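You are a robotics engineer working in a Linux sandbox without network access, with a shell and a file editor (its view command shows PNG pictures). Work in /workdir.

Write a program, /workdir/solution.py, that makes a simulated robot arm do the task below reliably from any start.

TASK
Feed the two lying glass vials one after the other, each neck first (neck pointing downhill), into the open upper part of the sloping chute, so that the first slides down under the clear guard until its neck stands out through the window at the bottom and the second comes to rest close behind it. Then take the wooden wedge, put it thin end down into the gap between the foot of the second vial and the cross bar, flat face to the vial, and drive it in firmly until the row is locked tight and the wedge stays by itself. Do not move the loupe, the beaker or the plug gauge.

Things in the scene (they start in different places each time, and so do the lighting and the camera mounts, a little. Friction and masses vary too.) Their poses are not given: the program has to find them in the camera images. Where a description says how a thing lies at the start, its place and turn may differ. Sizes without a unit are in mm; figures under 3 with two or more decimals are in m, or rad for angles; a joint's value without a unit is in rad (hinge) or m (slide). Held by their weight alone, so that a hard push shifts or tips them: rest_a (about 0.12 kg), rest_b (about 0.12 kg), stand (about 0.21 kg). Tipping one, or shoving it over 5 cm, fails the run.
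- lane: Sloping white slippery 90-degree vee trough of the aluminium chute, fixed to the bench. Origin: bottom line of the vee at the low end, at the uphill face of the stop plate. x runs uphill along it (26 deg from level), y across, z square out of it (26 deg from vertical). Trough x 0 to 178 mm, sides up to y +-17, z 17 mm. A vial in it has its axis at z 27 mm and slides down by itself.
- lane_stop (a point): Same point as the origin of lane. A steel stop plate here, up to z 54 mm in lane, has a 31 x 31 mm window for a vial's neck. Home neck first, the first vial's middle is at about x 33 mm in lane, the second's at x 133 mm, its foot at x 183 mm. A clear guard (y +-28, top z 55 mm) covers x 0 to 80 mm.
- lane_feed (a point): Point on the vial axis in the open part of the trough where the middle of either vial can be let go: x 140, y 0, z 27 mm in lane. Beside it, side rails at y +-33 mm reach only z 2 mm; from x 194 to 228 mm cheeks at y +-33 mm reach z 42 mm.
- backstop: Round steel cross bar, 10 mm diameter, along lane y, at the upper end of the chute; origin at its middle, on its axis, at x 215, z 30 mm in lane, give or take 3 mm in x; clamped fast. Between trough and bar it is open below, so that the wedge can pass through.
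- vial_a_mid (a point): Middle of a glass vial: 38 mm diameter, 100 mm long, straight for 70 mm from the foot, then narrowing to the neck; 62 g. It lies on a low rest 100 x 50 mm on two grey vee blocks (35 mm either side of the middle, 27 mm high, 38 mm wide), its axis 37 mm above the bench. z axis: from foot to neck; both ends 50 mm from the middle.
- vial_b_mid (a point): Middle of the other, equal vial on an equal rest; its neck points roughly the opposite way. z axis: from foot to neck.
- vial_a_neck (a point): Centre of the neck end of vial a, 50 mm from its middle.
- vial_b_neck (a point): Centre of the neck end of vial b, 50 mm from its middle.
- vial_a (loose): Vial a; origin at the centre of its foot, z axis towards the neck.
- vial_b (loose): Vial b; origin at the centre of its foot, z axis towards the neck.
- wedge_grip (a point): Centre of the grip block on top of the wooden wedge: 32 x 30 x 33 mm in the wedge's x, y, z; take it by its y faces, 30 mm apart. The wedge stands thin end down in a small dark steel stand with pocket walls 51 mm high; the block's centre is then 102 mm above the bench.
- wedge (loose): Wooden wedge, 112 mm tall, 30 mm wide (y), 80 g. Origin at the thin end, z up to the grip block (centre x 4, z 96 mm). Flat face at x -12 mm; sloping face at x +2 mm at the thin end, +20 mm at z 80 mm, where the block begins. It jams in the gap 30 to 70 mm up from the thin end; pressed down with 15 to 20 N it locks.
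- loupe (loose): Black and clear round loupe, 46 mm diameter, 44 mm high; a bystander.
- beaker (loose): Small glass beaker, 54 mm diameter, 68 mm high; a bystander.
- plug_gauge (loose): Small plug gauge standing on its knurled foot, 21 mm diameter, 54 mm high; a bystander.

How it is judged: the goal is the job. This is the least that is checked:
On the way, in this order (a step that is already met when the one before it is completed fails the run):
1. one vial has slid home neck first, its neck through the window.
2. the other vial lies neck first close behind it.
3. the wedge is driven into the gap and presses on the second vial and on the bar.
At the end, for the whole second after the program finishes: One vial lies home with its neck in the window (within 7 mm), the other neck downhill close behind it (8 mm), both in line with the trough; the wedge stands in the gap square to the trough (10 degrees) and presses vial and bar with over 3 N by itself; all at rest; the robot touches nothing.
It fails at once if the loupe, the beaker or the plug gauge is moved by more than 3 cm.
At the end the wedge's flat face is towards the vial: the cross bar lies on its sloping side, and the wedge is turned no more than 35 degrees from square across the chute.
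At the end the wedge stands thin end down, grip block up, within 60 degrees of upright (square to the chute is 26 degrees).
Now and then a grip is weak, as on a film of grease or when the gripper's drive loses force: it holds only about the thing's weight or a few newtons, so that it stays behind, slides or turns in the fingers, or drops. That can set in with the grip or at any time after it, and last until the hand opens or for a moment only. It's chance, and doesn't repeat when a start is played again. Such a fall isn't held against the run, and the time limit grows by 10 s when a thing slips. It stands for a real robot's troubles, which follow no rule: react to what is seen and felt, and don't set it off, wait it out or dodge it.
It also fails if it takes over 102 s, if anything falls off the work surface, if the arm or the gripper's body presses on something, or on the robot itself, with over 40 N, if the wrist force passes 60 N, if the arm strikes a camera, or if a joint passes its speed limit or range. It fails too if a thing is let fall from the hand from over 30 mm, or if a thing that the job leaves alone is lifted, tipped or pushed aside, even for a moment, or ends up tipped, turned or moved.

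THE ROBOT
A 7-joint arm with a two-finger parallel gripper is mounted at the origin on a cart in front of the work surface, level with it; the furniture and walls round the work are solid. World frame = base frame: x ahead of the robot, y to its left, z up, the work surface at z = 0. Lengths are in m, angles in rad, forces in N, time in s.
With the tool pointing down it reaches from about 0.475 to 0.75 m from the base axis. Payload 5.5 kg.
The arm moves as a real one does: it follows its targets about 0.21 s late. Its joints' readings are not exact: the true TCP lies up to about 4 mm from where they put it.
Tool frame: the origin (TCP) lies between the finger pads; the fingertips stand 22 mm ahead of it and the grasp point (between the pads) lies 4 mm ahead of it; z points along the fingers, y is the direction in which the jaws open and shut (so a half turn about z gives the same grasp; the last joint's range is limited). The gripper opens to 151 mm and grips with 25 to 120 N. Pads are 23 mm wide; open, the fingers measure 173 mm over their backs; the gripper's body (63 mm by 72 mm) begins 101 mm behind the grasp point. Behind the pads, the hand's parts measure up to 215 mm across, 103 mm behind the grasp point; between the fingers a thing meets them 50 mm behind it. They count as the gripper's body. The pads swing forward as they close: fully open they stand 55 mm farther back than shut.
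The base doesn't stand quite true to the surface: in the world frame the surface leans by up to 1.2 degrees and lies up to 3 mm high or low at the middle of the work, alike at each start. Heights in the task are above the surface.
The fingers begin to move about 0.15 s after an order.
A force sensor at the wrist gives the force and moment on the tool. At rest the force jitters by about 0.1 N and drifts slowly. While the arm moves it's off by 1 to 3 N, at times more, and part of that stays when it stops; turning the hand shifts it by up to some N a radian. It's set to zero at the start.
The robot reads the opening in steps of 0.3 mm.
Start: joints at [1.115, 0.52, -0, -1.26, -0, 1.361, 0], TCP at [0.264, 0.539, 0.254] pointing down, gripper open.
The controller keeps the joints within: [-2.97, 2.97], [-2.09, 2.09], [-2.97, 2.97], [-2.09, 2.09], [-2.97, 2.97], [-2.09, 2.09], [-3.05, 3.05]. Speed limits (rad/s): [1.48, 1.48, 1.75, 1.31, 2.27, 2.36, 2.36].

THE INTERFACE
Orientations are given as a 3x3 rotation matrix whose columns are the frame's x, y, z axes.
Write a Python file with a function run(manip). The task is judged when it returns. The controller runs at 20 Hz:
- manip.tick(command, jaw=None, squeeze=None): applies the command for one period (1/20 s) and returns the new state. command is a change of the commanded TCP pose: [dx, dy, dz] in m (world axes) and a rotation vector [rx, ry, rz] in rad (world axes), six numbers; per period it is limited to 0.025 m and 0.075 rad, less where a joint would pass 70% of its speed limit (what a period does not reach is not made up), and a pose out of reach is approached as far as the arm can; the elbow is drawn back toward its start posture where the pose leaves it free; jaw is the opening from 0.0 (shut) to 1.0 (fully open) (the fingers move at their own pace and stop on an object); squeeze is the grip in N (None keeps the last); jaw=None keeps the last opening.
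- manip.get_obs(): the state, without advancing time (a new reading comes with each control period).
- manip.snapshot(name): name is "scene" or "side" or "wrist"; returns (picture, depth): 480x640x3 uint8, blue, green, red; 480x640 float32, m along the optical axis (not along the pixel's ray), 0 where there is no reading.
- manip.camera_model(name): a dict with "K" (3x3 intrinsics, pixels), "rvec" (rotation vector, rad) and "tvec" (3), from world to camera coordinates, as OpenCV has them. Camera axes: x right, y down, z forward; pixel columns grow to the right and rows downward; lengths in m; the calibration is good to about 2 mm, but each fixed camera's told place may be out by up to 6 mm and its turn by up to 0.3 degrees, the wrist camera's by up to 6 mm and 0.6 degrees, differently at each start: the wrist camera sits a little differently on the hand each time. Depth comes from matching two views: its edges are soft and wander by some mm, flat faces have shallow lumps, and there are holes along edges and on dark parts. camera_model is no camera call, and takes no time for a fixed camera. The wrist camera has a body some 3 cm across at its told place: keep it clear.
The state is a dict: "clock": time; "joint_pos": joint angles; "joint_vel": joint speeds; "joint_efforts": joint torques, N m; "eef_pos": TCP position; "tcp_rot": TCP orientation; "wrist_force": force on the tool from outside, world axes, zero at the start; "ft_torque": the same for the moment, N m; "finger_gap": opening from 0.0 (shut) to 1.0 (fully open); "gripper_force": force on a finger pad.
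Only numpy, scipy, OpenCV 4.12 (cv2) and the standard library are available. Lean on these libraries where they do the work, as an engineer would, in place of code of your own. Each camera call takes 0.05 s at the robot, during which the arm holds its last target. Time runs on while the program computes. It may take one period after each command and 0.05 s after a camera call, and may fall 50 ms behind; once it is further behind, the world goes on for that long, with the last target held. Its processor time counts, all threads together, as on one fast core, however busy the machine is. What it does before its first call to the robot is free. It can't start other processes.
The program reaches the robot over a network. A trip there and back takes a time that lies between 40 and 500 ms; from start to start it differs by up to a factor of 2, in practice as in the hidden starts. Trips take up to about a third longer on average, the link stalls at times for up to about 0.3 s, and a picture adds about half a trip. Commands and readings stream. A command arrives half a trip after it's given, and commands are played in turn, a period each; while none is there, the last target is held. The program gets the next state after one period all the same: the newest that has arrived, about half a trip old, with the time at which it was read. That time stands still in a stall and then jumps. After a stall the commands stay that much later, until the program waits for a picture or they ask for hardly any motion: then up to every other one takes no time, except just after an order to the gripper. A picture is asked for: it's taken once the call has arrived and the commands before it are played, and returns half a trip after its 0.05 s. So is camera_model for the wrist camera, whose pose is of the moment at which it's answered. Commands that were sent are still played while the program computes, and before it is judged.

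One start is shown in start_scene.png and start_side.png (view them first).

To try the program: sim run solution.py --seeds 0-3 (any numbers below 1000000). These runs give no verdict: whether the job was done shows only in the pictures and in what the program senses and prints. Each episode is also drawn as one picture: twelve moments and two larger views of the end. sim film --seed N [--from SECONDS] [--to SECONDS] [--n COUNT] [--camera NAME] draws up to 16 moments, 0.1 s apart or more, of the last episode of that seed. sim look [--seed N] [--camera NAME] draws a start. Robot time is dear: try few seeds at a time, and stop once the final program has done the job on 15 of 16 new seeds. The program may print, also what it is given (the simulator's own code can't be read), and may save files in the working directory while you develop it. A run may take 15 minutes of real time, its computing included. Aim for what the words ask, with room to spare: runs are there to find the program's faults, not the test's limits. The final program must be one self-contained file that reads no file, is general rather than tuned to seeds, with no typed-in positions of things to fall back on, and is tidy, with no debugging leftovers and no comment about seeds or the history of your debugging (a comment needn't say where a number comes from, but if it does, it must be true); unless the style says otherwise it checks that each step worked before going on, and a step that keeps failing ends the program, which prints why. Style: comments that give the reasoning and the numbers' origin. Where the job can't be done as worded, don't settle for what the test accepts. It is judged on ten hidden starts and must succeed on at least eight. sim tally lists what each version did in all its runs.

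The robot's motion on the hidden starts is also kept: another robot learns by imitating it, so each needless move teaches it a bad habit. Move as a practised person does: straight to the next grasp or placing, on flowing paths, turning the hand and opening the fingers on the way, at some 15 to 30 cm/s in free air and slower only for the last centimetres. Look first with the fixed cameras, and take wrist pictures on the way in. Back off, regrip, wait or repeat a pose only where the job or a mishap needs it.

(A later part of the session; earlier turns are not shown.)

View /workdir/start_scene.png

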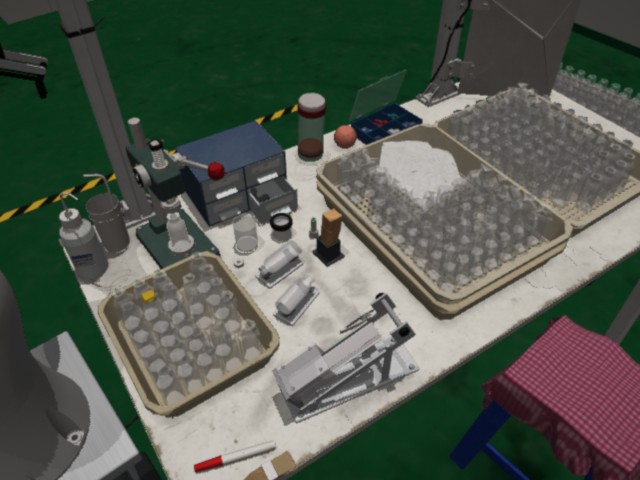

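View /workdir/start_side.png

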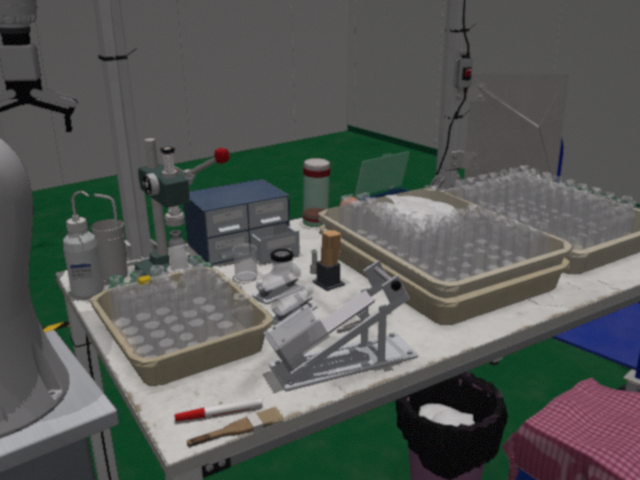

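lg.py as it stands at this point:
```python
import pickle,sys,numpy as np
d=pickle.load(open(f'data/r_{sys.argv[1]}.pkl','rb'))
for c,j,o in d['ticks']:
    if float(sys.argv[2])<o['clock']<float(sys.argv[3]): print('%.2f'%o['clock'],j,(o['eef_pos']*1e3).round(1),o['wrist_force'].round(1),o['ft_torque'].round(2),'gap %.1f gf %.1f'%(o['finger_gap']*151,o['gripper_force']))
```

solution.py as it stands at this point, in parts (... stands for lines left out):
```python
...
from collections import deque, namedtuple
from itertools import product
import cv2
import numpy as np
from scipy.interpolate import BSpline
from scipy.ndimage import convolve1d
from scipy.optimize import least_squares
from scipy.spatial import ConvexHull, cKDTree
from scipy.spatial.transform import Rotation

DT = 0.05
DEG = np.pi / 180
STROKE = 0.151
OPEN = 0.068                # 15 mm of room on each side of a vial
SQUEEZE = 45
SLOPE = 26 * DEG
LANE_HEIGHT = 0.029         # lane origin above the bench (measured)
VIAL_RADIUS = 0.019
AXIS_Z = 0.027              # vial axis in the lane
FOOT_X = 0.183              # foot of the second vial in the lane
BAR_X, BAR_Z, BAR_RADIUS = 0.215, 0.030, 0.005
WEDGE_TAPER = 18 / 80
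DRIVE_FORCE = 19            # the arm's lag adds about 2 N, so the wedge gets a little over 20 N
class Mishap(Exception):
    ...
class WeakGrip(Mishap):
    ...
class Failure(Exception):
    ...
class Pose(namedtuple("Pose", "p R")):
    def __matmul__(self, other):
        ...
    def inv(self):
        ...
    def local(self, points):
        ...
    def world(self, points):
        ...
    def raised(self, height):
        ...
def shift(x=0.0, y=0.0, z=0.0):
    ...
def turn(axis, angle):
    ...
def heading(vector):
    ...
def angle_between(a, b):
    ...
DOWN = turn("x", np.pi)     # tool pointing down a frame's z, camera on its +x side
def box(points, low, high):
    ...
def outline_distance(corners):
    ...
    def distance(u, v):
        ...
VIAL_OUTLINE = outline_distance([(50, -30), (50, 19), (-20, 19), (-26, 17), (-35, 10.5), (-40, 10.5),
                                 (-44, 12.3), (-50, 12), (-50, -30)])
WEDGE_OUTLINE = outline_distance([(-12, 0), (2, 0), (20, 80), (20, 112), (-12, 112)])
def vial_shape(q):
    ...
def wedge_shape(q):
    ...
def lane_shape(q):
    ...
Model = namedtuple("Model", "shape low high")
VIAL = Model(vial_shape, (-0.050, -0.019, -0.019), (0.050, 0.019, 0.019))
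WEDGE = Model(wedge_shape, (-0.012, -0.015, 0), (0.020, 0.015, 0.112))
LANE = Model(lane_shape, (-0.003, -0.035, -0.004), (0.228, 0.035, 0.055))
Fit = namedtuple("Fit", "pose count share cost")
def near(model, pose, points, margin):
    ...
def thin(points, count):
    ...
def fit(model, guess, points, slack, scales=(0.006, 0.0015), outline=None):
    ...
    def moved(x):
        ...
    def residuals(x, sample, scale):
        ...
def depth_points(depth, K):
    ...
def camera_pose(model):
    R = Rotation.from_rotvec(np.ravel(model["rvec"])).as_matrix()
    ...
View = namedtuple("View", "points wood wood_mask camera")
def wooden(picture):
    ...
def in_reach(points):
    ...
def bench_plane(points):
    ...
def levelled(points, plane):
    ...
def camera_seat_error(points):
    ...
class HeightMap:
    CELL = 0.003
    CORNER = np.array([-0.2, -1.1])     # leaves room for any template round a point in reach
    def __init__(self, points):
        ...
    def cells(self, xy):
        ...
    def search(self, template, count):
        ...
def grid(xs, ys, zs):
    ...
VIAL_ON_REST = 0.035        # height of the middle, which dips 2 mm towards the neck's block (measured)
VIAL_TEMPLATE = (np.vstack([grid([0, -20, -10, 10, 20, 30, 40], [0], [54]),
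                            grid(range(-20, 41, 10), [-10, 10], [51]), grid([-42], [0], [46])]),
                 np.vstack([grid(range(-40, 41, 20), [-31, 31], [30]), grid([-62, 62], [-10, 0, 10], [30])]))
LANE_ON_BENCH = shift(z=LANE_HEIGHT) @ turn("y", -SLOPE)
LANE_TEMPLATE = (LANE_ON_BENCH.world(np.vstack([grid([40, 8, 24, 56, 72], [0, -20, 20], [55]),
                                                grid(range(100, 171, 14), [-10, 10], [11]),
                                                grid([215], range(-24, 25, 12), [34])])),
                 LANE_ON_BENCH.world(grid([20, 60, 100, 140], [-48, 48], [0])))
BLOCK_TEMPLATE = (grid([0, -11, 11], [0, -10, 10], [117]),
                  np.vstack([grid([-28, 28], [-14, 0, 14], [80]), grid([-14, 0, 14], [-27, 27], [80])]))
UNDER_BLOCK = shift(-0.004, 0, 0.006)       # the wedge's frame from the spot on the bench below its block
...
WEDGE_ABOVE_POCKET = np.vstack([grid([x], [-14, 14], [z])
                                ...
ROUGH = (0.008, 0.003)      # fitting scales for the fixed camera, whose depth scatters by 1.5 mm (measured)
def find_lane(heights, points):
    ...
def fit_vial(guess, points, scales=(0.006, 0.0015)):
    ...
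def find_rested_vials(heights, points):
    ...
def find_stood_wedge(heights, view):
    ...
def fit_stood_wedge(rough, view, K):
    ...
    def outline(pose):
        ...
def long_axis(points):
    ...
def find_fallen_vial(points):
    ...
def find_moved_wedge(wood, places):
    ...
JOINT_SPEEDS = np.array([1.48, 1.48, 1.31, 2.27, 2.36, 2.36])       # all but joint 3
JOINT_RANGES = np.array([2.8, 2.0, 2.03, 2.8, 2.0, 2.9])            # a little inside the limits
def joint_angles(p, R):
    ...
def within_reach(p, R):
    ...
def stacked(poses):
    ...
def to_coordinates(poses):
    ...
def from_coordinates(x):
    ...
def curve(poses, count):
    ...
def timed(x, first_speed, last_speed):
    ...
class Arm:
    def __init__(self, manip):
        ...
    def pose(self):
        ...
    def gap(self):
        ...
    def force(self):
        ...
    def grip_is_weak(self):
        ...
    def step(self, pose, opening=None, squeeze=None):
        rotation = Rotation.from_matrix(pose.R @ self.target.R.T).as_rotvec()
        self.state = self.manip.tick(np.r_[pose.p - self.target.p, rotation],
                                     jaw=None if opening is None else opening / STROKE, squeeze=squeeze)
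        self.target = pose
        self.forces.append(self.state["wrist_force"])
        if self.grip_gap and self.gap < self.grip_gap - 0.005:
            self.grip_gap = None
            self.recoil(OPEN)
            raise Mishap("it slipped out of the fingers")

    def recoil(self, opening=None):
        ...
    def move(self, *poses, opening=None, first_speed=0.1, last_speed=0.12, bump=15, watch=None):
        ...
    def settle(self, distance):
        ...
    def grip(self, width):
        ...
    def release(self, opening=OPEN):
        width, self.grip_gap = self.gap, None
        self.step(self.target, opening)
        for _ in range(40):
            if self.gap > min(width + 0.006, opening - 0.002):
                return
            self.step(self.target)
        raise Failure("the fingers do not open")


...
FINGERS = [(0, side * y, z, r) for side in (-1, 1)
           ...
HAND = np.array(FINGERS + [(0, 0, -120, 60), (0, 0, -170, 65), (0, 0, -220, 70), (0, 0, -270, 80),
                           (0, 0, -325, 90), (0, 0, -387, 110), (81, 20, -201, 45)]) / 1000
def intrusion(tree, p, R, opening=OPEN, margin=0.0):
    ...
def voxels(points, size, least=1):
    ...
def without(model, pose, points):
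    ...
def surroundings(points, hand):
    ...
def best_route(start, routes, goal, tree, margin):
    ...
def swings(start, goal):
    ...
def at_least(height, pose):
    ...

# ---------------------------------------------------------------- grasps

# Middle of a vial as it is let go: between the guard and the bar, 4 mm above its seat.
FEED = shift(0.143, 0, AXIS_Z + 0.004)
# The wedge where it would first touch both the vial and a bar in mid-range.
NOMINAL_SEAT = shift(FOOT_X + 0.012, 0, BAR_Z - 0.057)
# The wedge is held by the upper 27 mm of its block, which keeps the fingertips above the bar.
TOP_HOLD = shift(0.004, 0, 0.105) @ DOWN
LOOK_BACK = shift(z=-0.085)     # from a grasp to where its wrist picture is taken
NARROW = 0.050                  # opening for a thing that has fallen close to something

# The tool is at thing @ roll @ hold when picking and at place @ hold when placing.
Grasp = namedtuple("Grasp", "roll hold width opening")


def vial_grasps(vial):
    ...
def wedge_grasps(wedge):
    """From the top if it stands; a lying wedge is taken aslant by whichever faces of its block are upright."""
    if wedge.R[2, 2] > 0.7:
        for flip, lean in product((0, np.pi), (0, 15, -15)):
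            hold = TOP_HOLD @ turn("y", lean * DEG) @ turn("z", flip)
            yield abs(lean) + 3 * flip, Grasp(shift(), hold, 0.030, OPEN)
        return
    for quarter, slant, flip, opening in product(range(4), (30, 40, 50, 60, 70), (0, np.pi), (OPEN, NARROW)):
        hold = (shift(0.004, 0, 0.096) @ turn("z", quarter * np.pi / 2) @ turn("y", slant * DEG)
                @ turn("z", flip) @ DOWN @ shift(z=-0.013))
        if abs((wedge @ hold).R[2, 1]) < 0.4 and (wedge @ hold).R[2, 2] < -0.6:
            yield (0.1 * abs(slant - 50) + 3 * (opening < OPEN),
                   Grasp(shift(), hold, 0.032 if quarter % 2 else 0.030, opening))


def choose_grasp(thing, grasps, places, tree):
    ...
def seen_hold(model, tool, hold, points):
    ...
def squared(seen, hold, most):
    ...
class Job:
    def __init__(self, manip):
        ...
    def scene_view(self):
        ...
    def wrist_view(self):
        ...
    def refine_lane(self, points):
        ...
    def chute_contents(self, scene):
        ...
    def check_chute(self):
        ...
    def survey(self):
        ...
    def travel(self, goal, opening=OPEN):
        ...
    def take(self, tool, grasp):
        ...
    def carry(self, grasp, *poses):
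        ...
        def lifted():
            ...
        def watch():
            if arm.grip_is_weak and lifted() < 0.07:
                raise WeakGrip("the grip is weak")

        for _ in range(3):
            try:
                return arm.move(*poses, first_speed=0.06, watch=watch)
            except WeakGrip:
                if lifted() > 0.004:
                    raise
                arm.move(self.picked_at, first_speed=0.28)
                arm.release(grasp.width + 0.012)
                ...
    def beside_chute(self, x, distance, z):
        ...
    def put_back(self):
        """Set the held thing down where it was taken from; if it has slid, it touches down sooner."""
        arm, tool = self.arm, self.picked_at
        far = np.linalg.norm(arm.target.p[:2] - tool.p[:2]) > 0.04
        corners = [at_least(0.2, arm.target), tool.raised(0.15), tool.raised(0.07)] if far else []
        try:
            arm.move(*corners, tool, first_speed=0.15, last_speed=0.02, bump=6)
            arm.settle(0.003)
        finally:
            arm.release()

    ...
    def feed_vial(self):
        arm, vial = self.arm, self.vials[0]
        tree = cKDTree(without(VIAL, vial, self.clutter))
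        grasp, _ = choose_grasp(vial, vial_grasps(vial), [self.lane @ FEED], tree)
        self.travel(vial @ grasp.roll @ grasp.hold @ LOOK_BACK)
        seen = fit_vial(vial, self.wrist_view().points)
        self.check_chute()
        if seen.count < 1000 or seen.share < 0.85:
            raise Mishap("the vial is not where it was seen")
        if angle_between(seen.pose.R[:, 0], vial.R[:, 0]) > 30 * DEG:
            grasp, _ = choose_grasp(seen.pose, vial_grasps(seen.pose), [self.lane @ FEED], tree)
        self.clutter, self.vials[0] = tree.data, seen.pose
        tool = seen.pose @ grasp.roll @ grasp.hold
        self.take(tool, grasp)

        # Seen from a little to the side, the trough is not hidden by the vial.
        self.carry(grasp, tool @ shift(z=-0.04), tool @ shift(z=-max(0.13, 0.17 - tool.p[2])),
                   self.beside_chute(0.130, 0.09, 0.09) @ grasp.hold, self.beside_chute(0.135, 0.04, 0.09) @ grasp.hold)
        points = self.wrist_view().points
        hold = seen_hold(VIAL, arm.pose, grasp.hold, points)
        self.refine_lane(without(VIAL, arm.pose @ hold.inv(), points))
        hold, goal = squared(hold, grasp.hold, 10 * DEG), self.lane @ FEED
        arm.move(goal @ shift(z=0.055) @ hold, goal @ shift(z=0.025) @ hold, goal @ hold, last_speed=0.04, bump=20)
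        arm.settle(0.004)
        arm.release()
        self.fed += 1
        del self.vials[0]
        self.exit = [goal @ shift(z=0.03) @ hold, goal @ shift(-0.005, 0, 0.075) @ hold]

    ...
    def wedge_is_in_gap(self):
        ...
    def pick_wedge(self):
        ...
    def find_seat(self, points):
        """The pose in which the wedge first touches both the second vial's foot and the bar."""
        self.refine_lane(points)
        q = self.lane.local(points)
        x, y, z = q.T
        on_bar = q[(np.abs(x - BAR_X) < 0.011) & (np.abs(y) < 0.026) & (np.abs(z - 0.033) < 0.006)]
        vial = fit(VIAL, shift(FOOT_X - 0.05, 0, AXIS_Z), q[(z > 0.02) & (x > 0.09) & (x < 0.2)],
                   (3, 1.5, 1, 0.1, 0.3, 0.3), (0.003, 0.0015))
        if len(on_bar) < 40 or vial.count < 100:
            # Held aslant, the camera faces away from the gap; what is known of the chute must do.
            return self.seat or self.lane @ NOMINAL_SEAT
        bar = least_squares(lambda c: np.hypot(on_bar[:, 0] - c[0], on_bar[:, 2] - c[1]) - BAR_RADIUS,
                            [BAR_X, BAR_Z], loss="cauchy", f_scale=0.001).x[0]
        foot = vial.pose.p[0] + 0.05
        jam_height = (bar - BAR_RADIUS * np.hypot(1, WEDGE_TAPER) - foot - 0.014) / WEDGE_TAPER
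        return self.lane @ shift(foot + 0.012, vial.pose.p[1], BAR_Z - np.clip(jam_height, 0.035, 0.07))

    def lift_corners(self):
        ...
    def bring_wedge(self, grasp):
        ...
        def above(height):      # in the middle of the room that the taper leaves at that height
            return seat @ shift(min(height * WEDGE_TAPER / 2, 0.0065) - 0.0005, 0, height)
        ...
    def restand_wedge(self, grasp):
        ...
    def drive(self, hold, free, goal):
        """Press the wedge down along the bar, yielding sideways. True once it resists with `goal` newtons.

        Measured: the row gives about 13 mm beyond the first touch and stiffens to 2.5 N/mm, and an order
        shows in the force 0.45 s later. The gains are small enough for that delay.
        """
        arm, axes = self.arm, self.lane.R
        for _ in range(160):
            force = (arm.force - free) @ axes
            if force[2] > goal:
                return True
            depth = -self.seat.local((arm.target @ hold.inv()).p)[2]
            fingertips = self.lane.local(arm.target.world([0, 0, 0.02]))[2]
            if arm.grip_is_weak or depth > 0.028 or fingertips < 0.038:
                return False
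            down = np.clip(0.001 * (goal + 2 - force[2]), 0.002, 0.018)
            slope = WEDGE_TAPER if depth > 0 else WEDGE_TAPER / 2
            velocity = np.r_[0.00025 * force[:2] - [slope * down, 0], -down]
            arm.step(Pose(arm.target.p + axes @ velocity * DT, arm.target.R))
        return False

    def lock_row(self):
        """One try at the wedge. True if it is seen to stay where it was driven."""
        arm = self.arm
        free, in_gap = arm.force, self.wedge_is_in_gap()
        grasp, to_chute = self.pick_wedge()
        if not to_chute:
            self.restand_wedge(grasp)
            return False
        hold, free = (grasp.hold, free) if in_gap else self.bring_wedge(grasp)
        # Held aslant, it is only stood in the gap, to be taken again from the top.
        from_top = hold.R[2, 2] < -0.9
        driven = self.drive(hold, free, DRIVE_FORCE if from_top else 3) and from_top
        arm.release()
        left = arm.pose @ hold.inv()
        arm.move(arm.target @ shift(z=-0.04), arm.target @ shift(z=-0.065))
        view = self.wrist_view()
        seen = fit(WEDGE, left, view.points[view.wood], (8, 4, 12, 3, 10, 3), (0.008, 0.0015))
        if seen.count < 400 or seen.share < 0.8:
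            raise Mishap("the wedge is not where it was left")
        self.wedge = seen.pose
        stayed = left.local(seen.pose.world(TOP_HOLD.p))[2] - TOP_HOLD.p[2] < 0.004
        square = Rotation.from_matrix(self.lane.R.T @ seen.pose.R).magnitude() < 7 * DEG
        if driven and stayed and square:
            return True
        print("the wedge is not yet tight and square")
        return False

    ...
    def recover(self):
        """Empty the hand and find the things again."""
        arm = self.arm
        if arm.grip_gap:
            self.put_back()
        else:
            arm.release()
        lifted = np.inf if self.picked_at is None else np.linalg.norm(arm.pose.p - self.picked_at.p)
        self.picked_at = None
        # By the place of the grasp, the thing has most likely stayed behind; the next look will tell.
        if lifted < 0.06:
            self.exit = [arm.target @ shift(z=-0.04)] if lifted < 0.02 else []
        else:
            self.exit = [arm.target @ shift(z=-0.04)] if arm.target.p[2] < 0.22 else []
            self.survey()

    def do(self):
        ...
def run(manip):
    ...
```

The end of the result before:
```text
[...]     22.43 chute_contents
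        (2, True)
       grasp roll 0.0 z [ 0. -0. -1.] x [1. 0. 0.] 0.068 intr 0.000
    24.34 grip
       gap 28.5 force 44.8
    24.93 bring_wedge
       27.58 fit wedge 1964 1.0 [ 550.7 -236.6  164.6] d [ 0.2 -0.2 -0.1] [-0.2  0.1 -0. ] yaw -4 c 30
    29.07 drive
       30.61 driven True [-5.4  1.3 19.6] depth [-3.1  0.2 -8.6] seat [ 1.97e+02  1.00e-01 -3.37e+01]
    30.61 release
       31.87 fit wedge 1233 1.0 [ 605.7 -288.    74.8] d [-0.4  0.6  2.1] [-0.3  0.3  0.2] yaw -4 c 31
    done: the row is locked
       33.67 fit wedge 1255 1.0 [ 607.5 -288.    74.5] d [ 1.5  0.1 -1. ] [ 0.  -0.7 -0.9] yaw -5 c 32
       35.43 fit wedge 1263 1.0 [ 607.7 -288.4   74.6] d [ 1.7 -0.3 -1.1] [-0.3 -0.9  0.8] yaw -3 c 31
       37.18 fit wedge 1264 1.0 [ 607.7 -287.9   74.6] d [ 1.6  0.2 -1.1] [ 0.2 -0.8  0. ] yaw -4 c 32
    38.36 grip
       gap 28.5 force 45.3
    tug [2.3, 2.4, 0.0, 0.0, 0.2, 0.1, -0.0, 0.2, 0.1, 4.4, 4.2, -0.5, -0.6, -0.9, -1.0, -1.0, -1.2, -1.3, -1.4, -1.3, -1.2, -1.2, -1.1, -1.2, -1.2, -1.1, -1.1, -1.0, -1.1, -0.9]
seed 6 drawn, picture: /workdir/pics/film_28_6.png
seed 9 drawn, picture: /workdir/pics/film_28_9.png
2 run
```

```bash
cd /workdir; python3 lg.py -0.50452 29.9 31.3; echo; python3 lg.py -0.50452 38.2 41; sim film --seed 6 --from 29.5 --to 35.8 --n 12 --camera side
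```

View /workdir/pics/film_28_6.png

```text
29.92 None [ 560.8 -283.9  182.1] [-4.8  0.4  1. ] [ 0.22  2.13 -0.05] gap 28.5 gf 45.5
29.97 None [ 561.  -284.   181.2] [-5.5  0.7  1.2] [ 0.26  2.33 -0.06] gap 28.5 gf 45.6
30.02 None [ 561.2 -284.   180.3] [-6.5  0.4  2. ] [ 0.24  2.5  -0.09] gap 28.5 gf 45.7
30.07 None [ 561.5 -284.   179.4] [-7.5  0.7  2.9] [ 0.27  2.65 -0.1 ] gap 28.5 gf 45.9
30.12 None [ 561.7 -284.   178.6] [-8.2  0.1  3.4] [ 0.27  2.75 -0.12] gap 28.5 gf 46.0
30.17 None [ 561.9 -284.   177.7] [-8.7  0.5  4.6] [ 0.29  2.81 -0.14] gap 28.5 gf 46.2
30.22 None [ 562.1 -284.1  176.8] [-9.6  0.3  5.9] [ 0.3   2.88 -0.15] gap 28.5 gf 46.4
30.27 None [ 562.3 -284.1  175.9] [-10.3   0.3   7.3] [ 0.3   2.9  -0.16] gap 28.5 gf 46.5
30.31 None [ 562.5 -284.1  175.3] [-11.    0.6   8. ] [ 0.33  2.92 -0.17] gap 28.5 gf 46.7
30.37 None [ 562.7 -284.2  174.3] [-11.7   0.7   9.3] [ 0.34  2.9  -0.17] gap 28.5 gf 46.9
30.41 None [ 562.8 -284.2  173.7] [-12.5   0.4  10.7] [ 0.35  2.89 -0.17] gap 28.5 gf 47.1
30.47 None [ 563.  -284.2  172.9] [-13.3   0.9  12.1] [ 0.37  2.84 -0.2 ] gap 28.5 gf 47.3
30.50 None [ 563.1 -284.3  172.4] [-13.4   1.   13.2] [ 0.37  2.82 -0.17] gap 28.5 gf 47.4
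30.57 None [ 563.2 -284.3  171.6] [-14.7   1.   14.5] [ 0.4   2.75 -0.19] gap 28.5 gf 47.7
30.61 None [ 563.3 -284.3  171.2] [-14.4   1.   15.5] [ 0.42  2.71 -0.18] gap 28.5 gf 47.8
30.67 0.4503311258278146 [ 563.5 -284.4  170.6] [-14.5   1.3  16.3] [ 0.44  2.59 -0.18] gap 28.5 gf 47.9
30.72 None [ 563.5 -284.4  170.2] [-14.8   1.1  17.1] [ 0.46  2.48 -0.19] gap 28.5 gf 48.0
30.76 None [ 563.6 -284.4  169.9] [-14.3   1.1  17.5] [ 0.42  2.41 -0.19] gap 28.5 gf 48.0
30.82 None [ 563.7 -284.4  169.6] [-14.9   1.6  19.1] [ 0.47  2.32 -0.17] gap 28.5 gf 48.2
30.87 None [ 563.7 -284.4  169.4] [-14.    1.1  17.8] [ 0.41  2.15 -0.2 ] gap 28.5 gf 48.0
30.91 None [ 563.8 -284.4  169.2] [-0.5  0.2 -0.4] [0.11 0.96 0.01] gap 30.9 gf 0.0
30.95 None [ 563.9 -284.3  168.9] [-0.  -0.4  0.1] [0.07 0.9  0.  ] gap 37.3 gf 0.0
31.02 None [ 563.9 -284.2  168.7] [-0.4 -0.1  0.1] [0.07 0.9  0.01] gap 48.2 gf 0.0
31.07 None [ 563.9 -284.1  168.6] [-0.5 -0.1 -0. ] [0.08 0.9  0.  ] gap 56.0 gf 0.0
31.12 None [ 563.9 -284.1  168.6] [-0.4 -0.  -0. ] [0.08 0.91 0.01] gap 64.2 gf 0.0
31.17 None [ 563.9 -284.1  168.6] [-0.3 -0.1 -0.2] [0.07 0.9  0.02] gap 67.9 gf 0.0
31.22 None [ 563.8 -284.1  168.6] [-0.3 -0.  -0.3] [0.07 0.89 0.  ] gap 67.9 gf 0.0
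31.27 None [ 563.7 -284.1  168.9] [-0.1 -0.3 -0.7] [0.06 0.88 0.01] gap 67.9 gf 0.0

38.25 None [ 557.7 -282.4  182.7] [ 0.6  0.1 -0.7] [0.09 0.87 0.  ] gap 67.9 gf 0.0
38.31 None [ 559.7 -282.5  178.5] [ 0.3  0.  -0.3] [0.09 0.88 0.  ] gap 67.9 gf 0.0
38.36 None [ 560.9 -282.6  176. ] [ 0.1 -0.2 -0.4] [0.1  0.88 0.01] gap 67.9 gf 0.0
38.41 0.0 [ 561.8 -282.7  174.2] [ 0.3 -0.  -0.6] [ 0.09  0.89 -0.  ] gap 67.9 gf 0.0
38.45 None [ 562.3 -282.8  173.2] [-0.2 -0.  -0.6] [0.08 0.88 0.01] gap 67.9 gf 0.0
38.51 None [ 562.7 -282.9  172.2] [-0.2 -0.4 -0.1] [0.1  0.88 0.01] gap 67.9 gf 0.0
38.56 None [ 563.  -282.9  171.7] [-0.4 -0.4 -0.2] [0.09 0.87 0.01] gap 67.9 gf 0.0
38.60 None [ 563.1 -282.9  171.4] [-0.1 -0.4 -0. ] [0.09 0.89 0.  ] gap 67.9 gf 0.0
38.65 None [ 563.2 -282.9  171.2] [-0.3 -0.4 -0.1] [0.07 0.87 0.01] gap 65.5 gf 0.0
38.71 None [ 563.3 -282.9  171.1] [-0.3 -0.3 -0.3] [0.09 0.87 0.01] gap 56.3 gf 0.0
38.76 None [ 563.4 -282.9  171. ] [-0.1 -0.4 -0.2] [0.08 0.87 0.02] gap 48.2 gf 0.0
38.81 None [ 563.4 -282.9  170.9] [-0.4 -0.   0. ] [0.09 0.88 0.01] gap 40.4 gf 0.0
38.86 None [ 563.4 -282.9  170.9] [-1.5  0.   0.8] [-0.23  1.   -0.18] gap 32.2 gf 1.0
38.91 None [ 563.4 -283.   171. ] [-1.6 -1.4  0.7] [-0.21  1.   -0.26] gap 28.5 gf 45.2
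38.95 None [ 563.4 -283.1  170.9] [-2.1 -1.1  1.7] [-0.19  1.18 -0.27] gap 28.5 gf 45.3
39.01 None [ 563.4 -283.1  170.9] [-2.5 -1.2  1.6] [-0.18  1.17 -0.26] gap 28.5 gf 45.3
39.06 None [ 563.4 -283.1  170.9] [-2.6 -0.3  3.3] [ 0.13  1.04 -0.12] gap 28.5 gf 46.1
39.10 None [ 563.4 -283.   170.9] [ 0.1 -0.4 -0.2] [ 0.07  0.73 -0.13] gap 28.9 gf 35.5
39.16 None [ 563.4 -283.   170.9] [-0.3 -0.5 -0.4] [ 0.04  0.91 -0.11] gap 29.9 gf 4.1
39.21 None [ 563.4 -283.   170.9] [-0.2 -0.5 -0.6] [ 0.01  0.92 -0.09] gap 29.9 gf 2.8
39.25 None [ 563.4 -283.   171. ] [-0.1 -0.7 -0.2] [ 0.02  0.91 -0.08] gap 29.9 gf 2.5
39.31 None [ 563.4 -282.9  171.1] [-0.1 -0.5 -0.3] [ 0.02  0.9  -0.09] gap 29.9 gf 2.4
39.36 None [ 563.3 -282.9  171.3] [-0.3 -0.1 -0.1] [ 0.06  0.92 -0.08] gap 29.9 gf 2.4
39.41 None [ 563.3 -282.9  171.4] [-0.3 -0.4 -0.2] [ 0.05  0.9  -0.04] gap 29.9 gf 2.4
39.45 None [ 563.3 -282.9  171.6] [-0.3 -0.3 -0.3] [ 0.06  0.9  -0.07] gap 29.9 gf 2.4
39.51 None [ 563.2 -282.9  171.8] [-0.  -0.3 -0.5] [ 0.06  0.91 -0.06] gap 29.9 gf 2.4
39.56 None [ 563.2 -282.9  172. ] [-0.3 -0.1 -0.6] [ 0.06  0.9  -0.07] gap 29.9 gf 2.4
39.61 None [ 563.1 -282.9  172.2] [-0.1 -0.4 -0.3] [ 0.05  0.89 -0.07] gap 29.9 gf 2.4
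39.65 None [ 563.1 -282.9  172.4] [-0.1 -0.7 -0.2] [ 0.05  0.91 -0.06] gap 29.9 gf 2.4
39.69 None [ 563.1 -282.9  172.5] [-0.5 -0.6 -0.2] [ 0.06  0.89 -0.07] gap 29.9 gf 2.3
39.75 None [ 563.  -282.9  172.8] [-0.3 -0.4 -0.4] [ 0.06  0.89 -0.07] gap 29.9 gf 2.3
39.79 None [ 563.  -282.9  172.9] [-0.2 -0.8 -0.4] [ 0.05  0.91 -0.07] gap 29.9 gf 2.3
39.86 None [ 562.9 -282.9  173.2] [-0.2 -0.4 -0.4] [ 0.05  0.9  -0.06] gap 29.9 gf 2.3
39.90 None [ 562.9 -282.8  173.4] [-10.1   1.3   9.4] [ 0.23  2.14 -0.12] gap 28.2 gf 42.4
39.96 None [ 562.8 -282.9  173.6] [-0.7 -0.7 -0.8] [ 0.02  1.06 -0.16] gap 28.2 gf 48.1
40.01 None [ 562.8 -282.8  173.8] [-0.7 -0.1 -1.1] [ 0.08  1.08 -0.12] gap 28.2 gf 48.1
40.06 None [ 562.7 -282.8  174. ] [-0.5  0.  -1.2] [ 0.12  1.07 -0.08] gap 28.2 gf 48.1
40.11 None [ 562.7 -282.8  174.1] [-0.5 -0.1 -1.3] [ 0.15  1.09 -0.06] gap 28.2 gf 48.1
40.16 None [ 562.6 -282.7  174.3] [-0.7 -0.1 -1.2] [ 0.19  1.11 -0.04] gap 28.2 gf 48.1
40.21 None [ 562.5 -282.7  174.5] [-0.7  0.2 -1.5] [ 0.21  1.11 -0.02] gap 28.2 gf 48.1
40.25 None [ 562.5 -282.7  174.7] [-0.5  0.  -1.6] [ 0.22  1.13 -0.02] gap 28.2 gf 48.1
40.29 None [ 562.5 -282.7  174.8] [-0.5  0.  -1.6] [ 0.24  1.11 -0.03] gap 28.2 gf 48.1
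40.33 None [ 562.4 -282.7  175. ] [-0.8 -0.1 -1.9] [ 0.24  1.15 -0.02] gap 28.2 gf 48.1
40.40 None [ 562.4 -282.6  175.3] [-0.4 -0.  -1.7] [ 0.23  1.18 -0.01] gap 28.2 gf 48.0
40.46 None [ 562.3 -282.6  175.5] [-0.7 -0.  -1.7] [ 0.23  1.18 -0.01] gap 28.2 gf 48.0
40.51 None [ 562.3 -282.6  175.7] [-0.8  0.  -1.8] [ 0.23  1.2  -0.  ] gap 28.2 gf 48.0
40.56 None [ 562.2 -282.6  175.9] [-0.4  0.2 -2. ] [0.23 1.22 0.01] gap 28.2 gf 48.0
40.60 None [ 562.2 -282.6  176. ] [-0.8  0.1 -2.1] [ 0.2   1.23 -0.  ] gap 28.2 gf 48.0
40.66 None [ 562.1 -282.6  176.2] [-1.  -0.1 -1.9] [ 0.19  1.24 -0.01] gap 28.2 gf 48.0
40.71 None [ 562.1 -282.6  176.4] [-0.4 -0.3 -2.3] [0.21 1.25 0.  ] gap 28.2 gf 48.0
40.76 None [ 562.  -282.6  176.6] [-0.7  0.  -2.1] [ 0.19  1.26 -0.02] gap 28.2 gf 48.0
40.81 None [ 562.  -282.6  176.8] [-0.9 -0.1 -2.1] [0.18 1.29 0.  ] gap 28.2 gf 48.0
40.86 None [ 561.9 -282.6  177. ] [-0.6  0.  -2. ] [0.17 1.3  0.  ] gap 28.2 gf 48.0
40.91 None [ 561.9 -282.6  177.2] [-1.1 -0.  -2.4] [ 0.16  1.32 -0.01] gap 28.2 gf 48.0
40.96 None [ 561.9 -282.6  177.4] [-1.  -0.3 -2. ] [ 0.17  1.33 -0.02] gap 28.2 gf 48.0
picture: /workdir/pics/part_2_6.png
```

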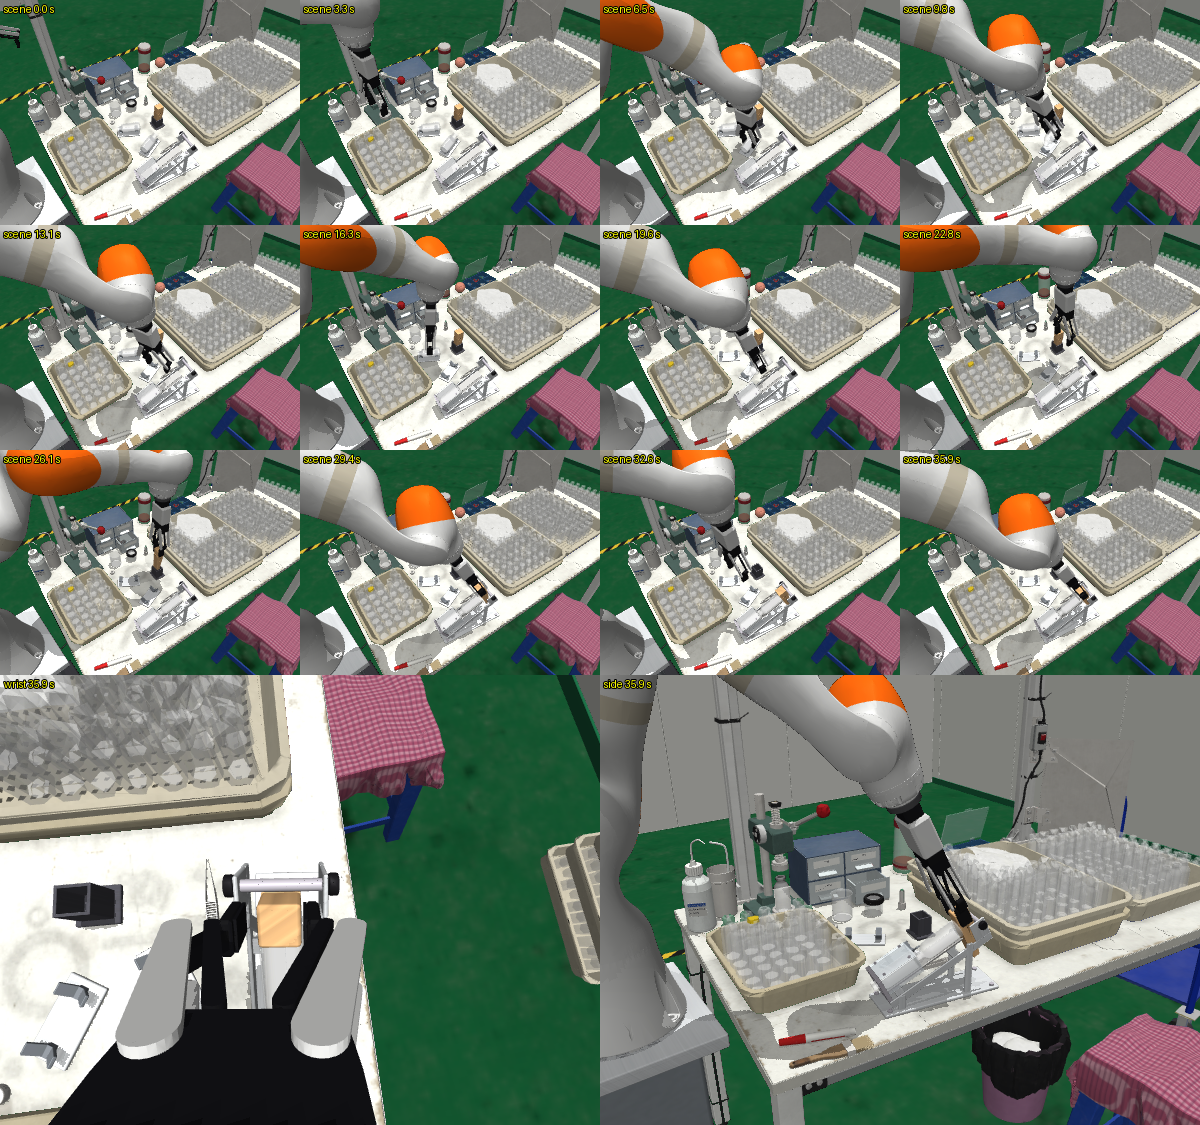

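```bash
cd /workdir; python3 - <<'E'
s=open('solution.py').read()
s=s.replace('''# The wedge is held by the upper 27 mm of its block, which keeps the fingertips above the bar.
TOP_HOLD = shift(0.004, 0, 0.105) @ DOWN''','''# Held by the upper 19 mm of its block, even the deepest wedge leaves the fingertips above the cheeks.
TOP_HOLD = shift(0.004, 0, 0.114) @ DOWN''')
s=s.replace("NARROW = 0.050                  # opening for a thing that has fallen close to something","NARROW = 0.044                  # opening that fits between the cheeks, or beside a fallen thing")
s=s.replace("Grasp(shift(), hold, 0.030, OPEN)","Grasp(shift(), hold, 0.030, NARROW)")
s=s.replace("fingertips < 0.038","fingertips < 0.039").replace("0.0065) - 0.0005","0.0065) - 0.001").replace("0.035, 0.07))","0.035, 0.072))")
s=s.replace('''and from_top
        arm.release()''','''and from_top
        arm.release(NARROW)''')
s=s.replace('''        if arm.grip_gap:
            self.put_back()
        else:
            arm.release()
''','''        if arm.grip_gap:
            self.put_back()
        elif arm.gap < NARROW - 0.002:
            arm.release(NARROW)
''').replace('''        finally:
            arm.release()''','''        finally:
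            arm.release(NARROW)''').replace("self.recoil(OPEN)","self.recoil(NARROW)")
s=s.replace("arm.release(grasp.width + 0.012)","arm.release(NARROW)")
s=s.replace("if self.gap > min(width + 0.006, opening - 0.002):","if self.gap > min(width + 0.006, opening - 0.003):")
# NARROW is needed by Arm, so it lives with the other constants
s=s.replace("NARROW = 0.044                  # opening that fits between the cheeks, or beside a fallen thing\n","")
s=s.replace("SQUEEZE = 45\n","NARROW = 0.044              # the fingers still fit between the cheeks, or beside a fallen thing\nSQUEEZE = 45\n")
open('solution.py','w').write(s)
E
cat > tug.py <<'E'

def _extra(j):
    a=j.arm
    for _ in range(40): a.step(a.target)
    v=j.wrist_view();w=fit(WEDGE,j.wedge,v.points[v.wood],(8,4,12,3,10,3)).pose
    z=a.force;j.take(w@TOP_HOLD,Grasp(shift(),TOP_HOLD,.03,NARROW));out=[]
    for i in range(100):
        a.step(a.target@shift(-.00002,0,.0001));f=((a.force-z)@j.lane.R)[2];out.append((round(float(j.seat.local((a.pose@TOP_HOLD.inv()).p)[2]*1e3),1),round(float(f),1)))
        if f>18: break
    print('repress',out[::4],out[-1],a.state['gripper_force'])
E
python3 mkdev.py tug.py; sim run dev.py --seeds 6,10 | grep -v 'fit vial\|fit lane'
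```

```text
seed 6: stopped at 26.81 s: the force at the wrist passed 60 N (26.81 s, 1.07 s of it while the program computed)
  peaks (forces smoothed over 0.04 s; joint_speed as a share of its limit): {'wrist_N': 60.94, 'joint_speed': 0.61}
  printed:
    tag -0.51166
    0.00 feed_vial
       grasp roll 0.0 z [-0.16  0.   -0.99] x [-0.99  0.    0.16] 0.068 intr 0.000
       seat err [ 0.8  1.8 -3.4]
    6.13 grip
       gap 35.3 force 44.5
    11.70 release
    12.06 feed_vial
       grasp roll 0.0 z [-0.16 -0.   -0.99] x [ 0.99  0.   -0.16] 0.068 intr 0.000
    14.86 chute_contents
        (1, True)
    16.52 grip
       gap 35.6 force 45.2
    20.78 release
    21.23 pick_wedge
       22.93 fit wedge 1445 1.0 [666.2 -65.2   3.7] d [4.  5.1 0.2] [ 1.8 -1.  -0.2] yaw 82 c 40
       22.93 fit wedge 1445 1.0 [670.2 -62.    3.5] d [9.5 0.2 0.1] [ 0.6 -4.2  1.2] yaw 174 c 46
       22.93 fit wedge 1409 0.98 [667.6 -54.4   3.7] d [ 0.9 -5.2  0. ] [-1.8 -1.   0.5] yaw -97 c 59
       22.93 fit wedge 1445 1.0 [661.9 -61.1   3.9] d [-2.  -0.4  0.1] [-0.6  0.7  1.2] yaw -6 c 26
    22.93 chute_contents
        (2, True)
       grasp roll 0.0 z [ 0. -0. -1.] x [1. 0. 0.] 0.044 intr 0.000
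    24.82 grip
       gap 27.8 force 45.0
    25.27 bring_wedge
    25.8 s: the grip is weak
    25.77 put_back
    26.72 release
seed 10: ran (37.96 s, 1.48 s of it while the program computed)
  peaks (forces smoothed over 0.04 s; joint_speed as a share of its limit): {'wrist_N': 23.8, 'joint_speed': 0.6}
  printed:
    tag -0.52202
    0.00 feed_vial
       grasp roll 0.0 z [-0.16 -0.   -0.99] x [ 0.99  0.   -0.16] 0.068 intr 0.000
       seat err [-2.5 -3.9  3.5]
    6.62 grip
       gap 35.6 force 45.0
    10.50 release
    10.80 feed_vial
       grasp roll -16.0 z [-0.16  0.   -0.99] x [-0.99  0.    0.16] 0.068 intr 0.000
    12.75 chute_contents
        (1, True)
    14.18 grip
       gap 35.6 force 46.9
    19.51 release
    19.81 pick_wedge
       22.91 fit wedge 1229 1.0 [653.   10.4   3.8] d [4.2 6.6 0.4] [ 2.4 -0.8  0.6] yaw 71 c 54
       22.91 fit wedge 1230 1.0 [660.3  12.    3.5] d [ 8.2 -0.3  0.2] [ 0.6 -3.2 -0.2] yaw 160 c 58
       22.91 fit wedge 1228 1.0 [657.3  20.6   3.8] d [ 0.6 -6.1  0.2] [-2.1 -0.9  1. ] yaw -109 c 67
       22.91 fit wedge 1230 1.0 [650.6  15.5   3.9] d [-2.8  0.3  0.2] [-0.7  0.7  0. ] yaw -20 c 30
    22.91 chute_contents
        (2, True)
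       grasp roll 0.0 z [ 0. -0. -1.] x [1. 0. 0.] 0.044 intr 0.000
    24.73 grip
       gap 27.8 force 44.6
    25.18 bring_wedge
       27.73 fit wedge 1703 1.0 [ 575.4 -276.8  166.8] d [ 3.5  0.2 -0.4] [ 0.2 -0.4 -0.1] yaw -14 c 27
    29.31 drive
       30.85 driven True [-3.5  1.1 19.9] depth [-3.   0.2 -9.3] seat [197.5   0.8 -27. ]
    30.85 release
       32.06 fit wedge 1137 1.0 [ 616.1 -332.7   80.2] d [ 0.3 -0.6  2.3] [ 0.6 -0.4 -0.5] yaw -15 c 33
    done: the row is locked
       34.33 fit wedge 1148 1.0 [ 616.9 -332.7   79.6] d [ 0.4  0.2 -0.9] [ 0.2 -0.2  1.3] yaw -13 c 32
    35.47 grip
       gap 27.8 force 45.3
    repress [(-10.0, 6.1), (-10.1, 9.9), (-10.3, 16.0), (-10.6, 18.2)] (-10.6, 18.2) 46.64380019569549
seed 6 drawn, picture: /workdir/pics/film_30_6.png
seed 10 drawn, picture: /workdir/pics/film_30_10.png
2 run
```

```bash
cd /workdir; sim film --seed 6 --from 25.2 --to 26.8 --n 16 --camera side
```

```text
picture: /workdir/pics/part_3_6.png
```

View /workdir/pics/part_3_6.png

```bash
cd /workdir; sim film --seed 6 --from 25.2 --to 26.8 --n 16 --camera wrist
```

View /workdir/pics/part_4_6.png

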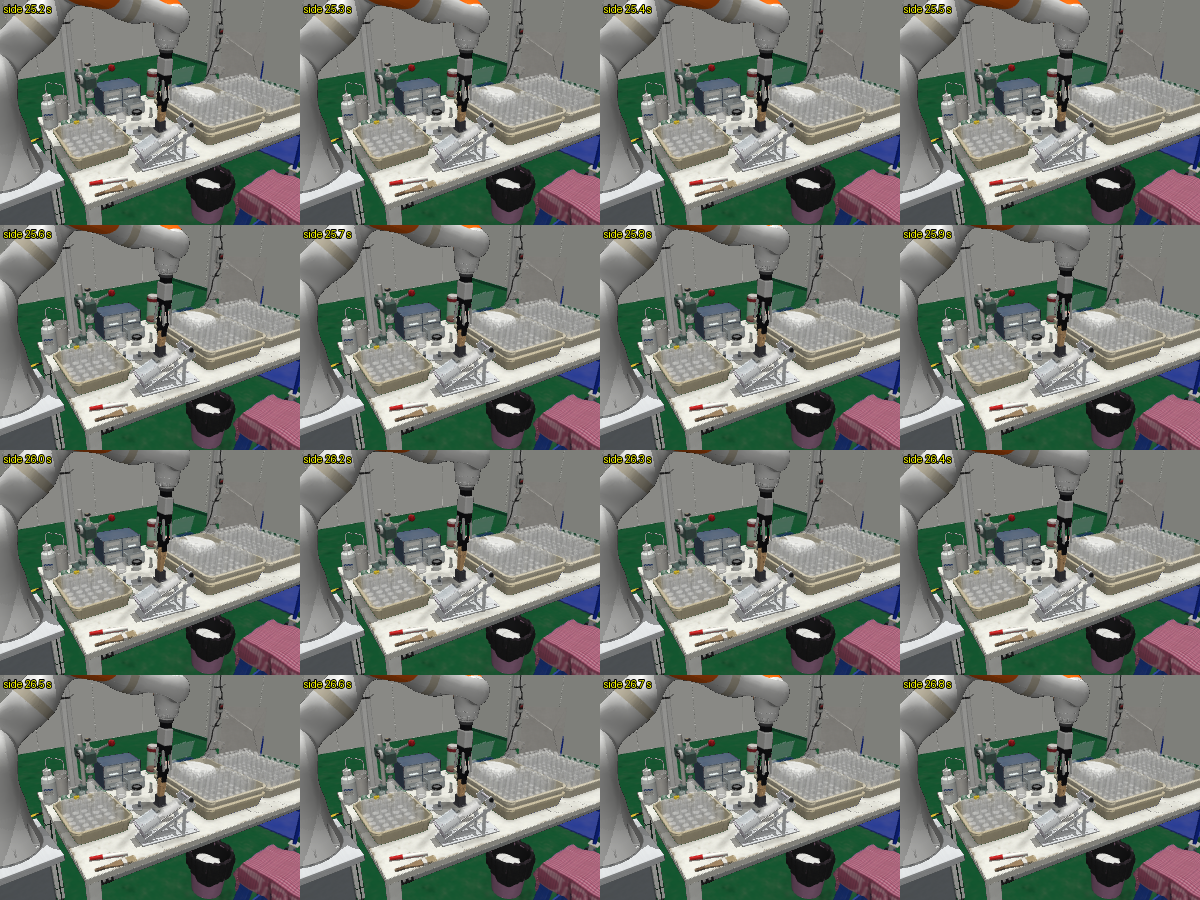

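```text
picture: /workdir/pics/part_4_6.png
```

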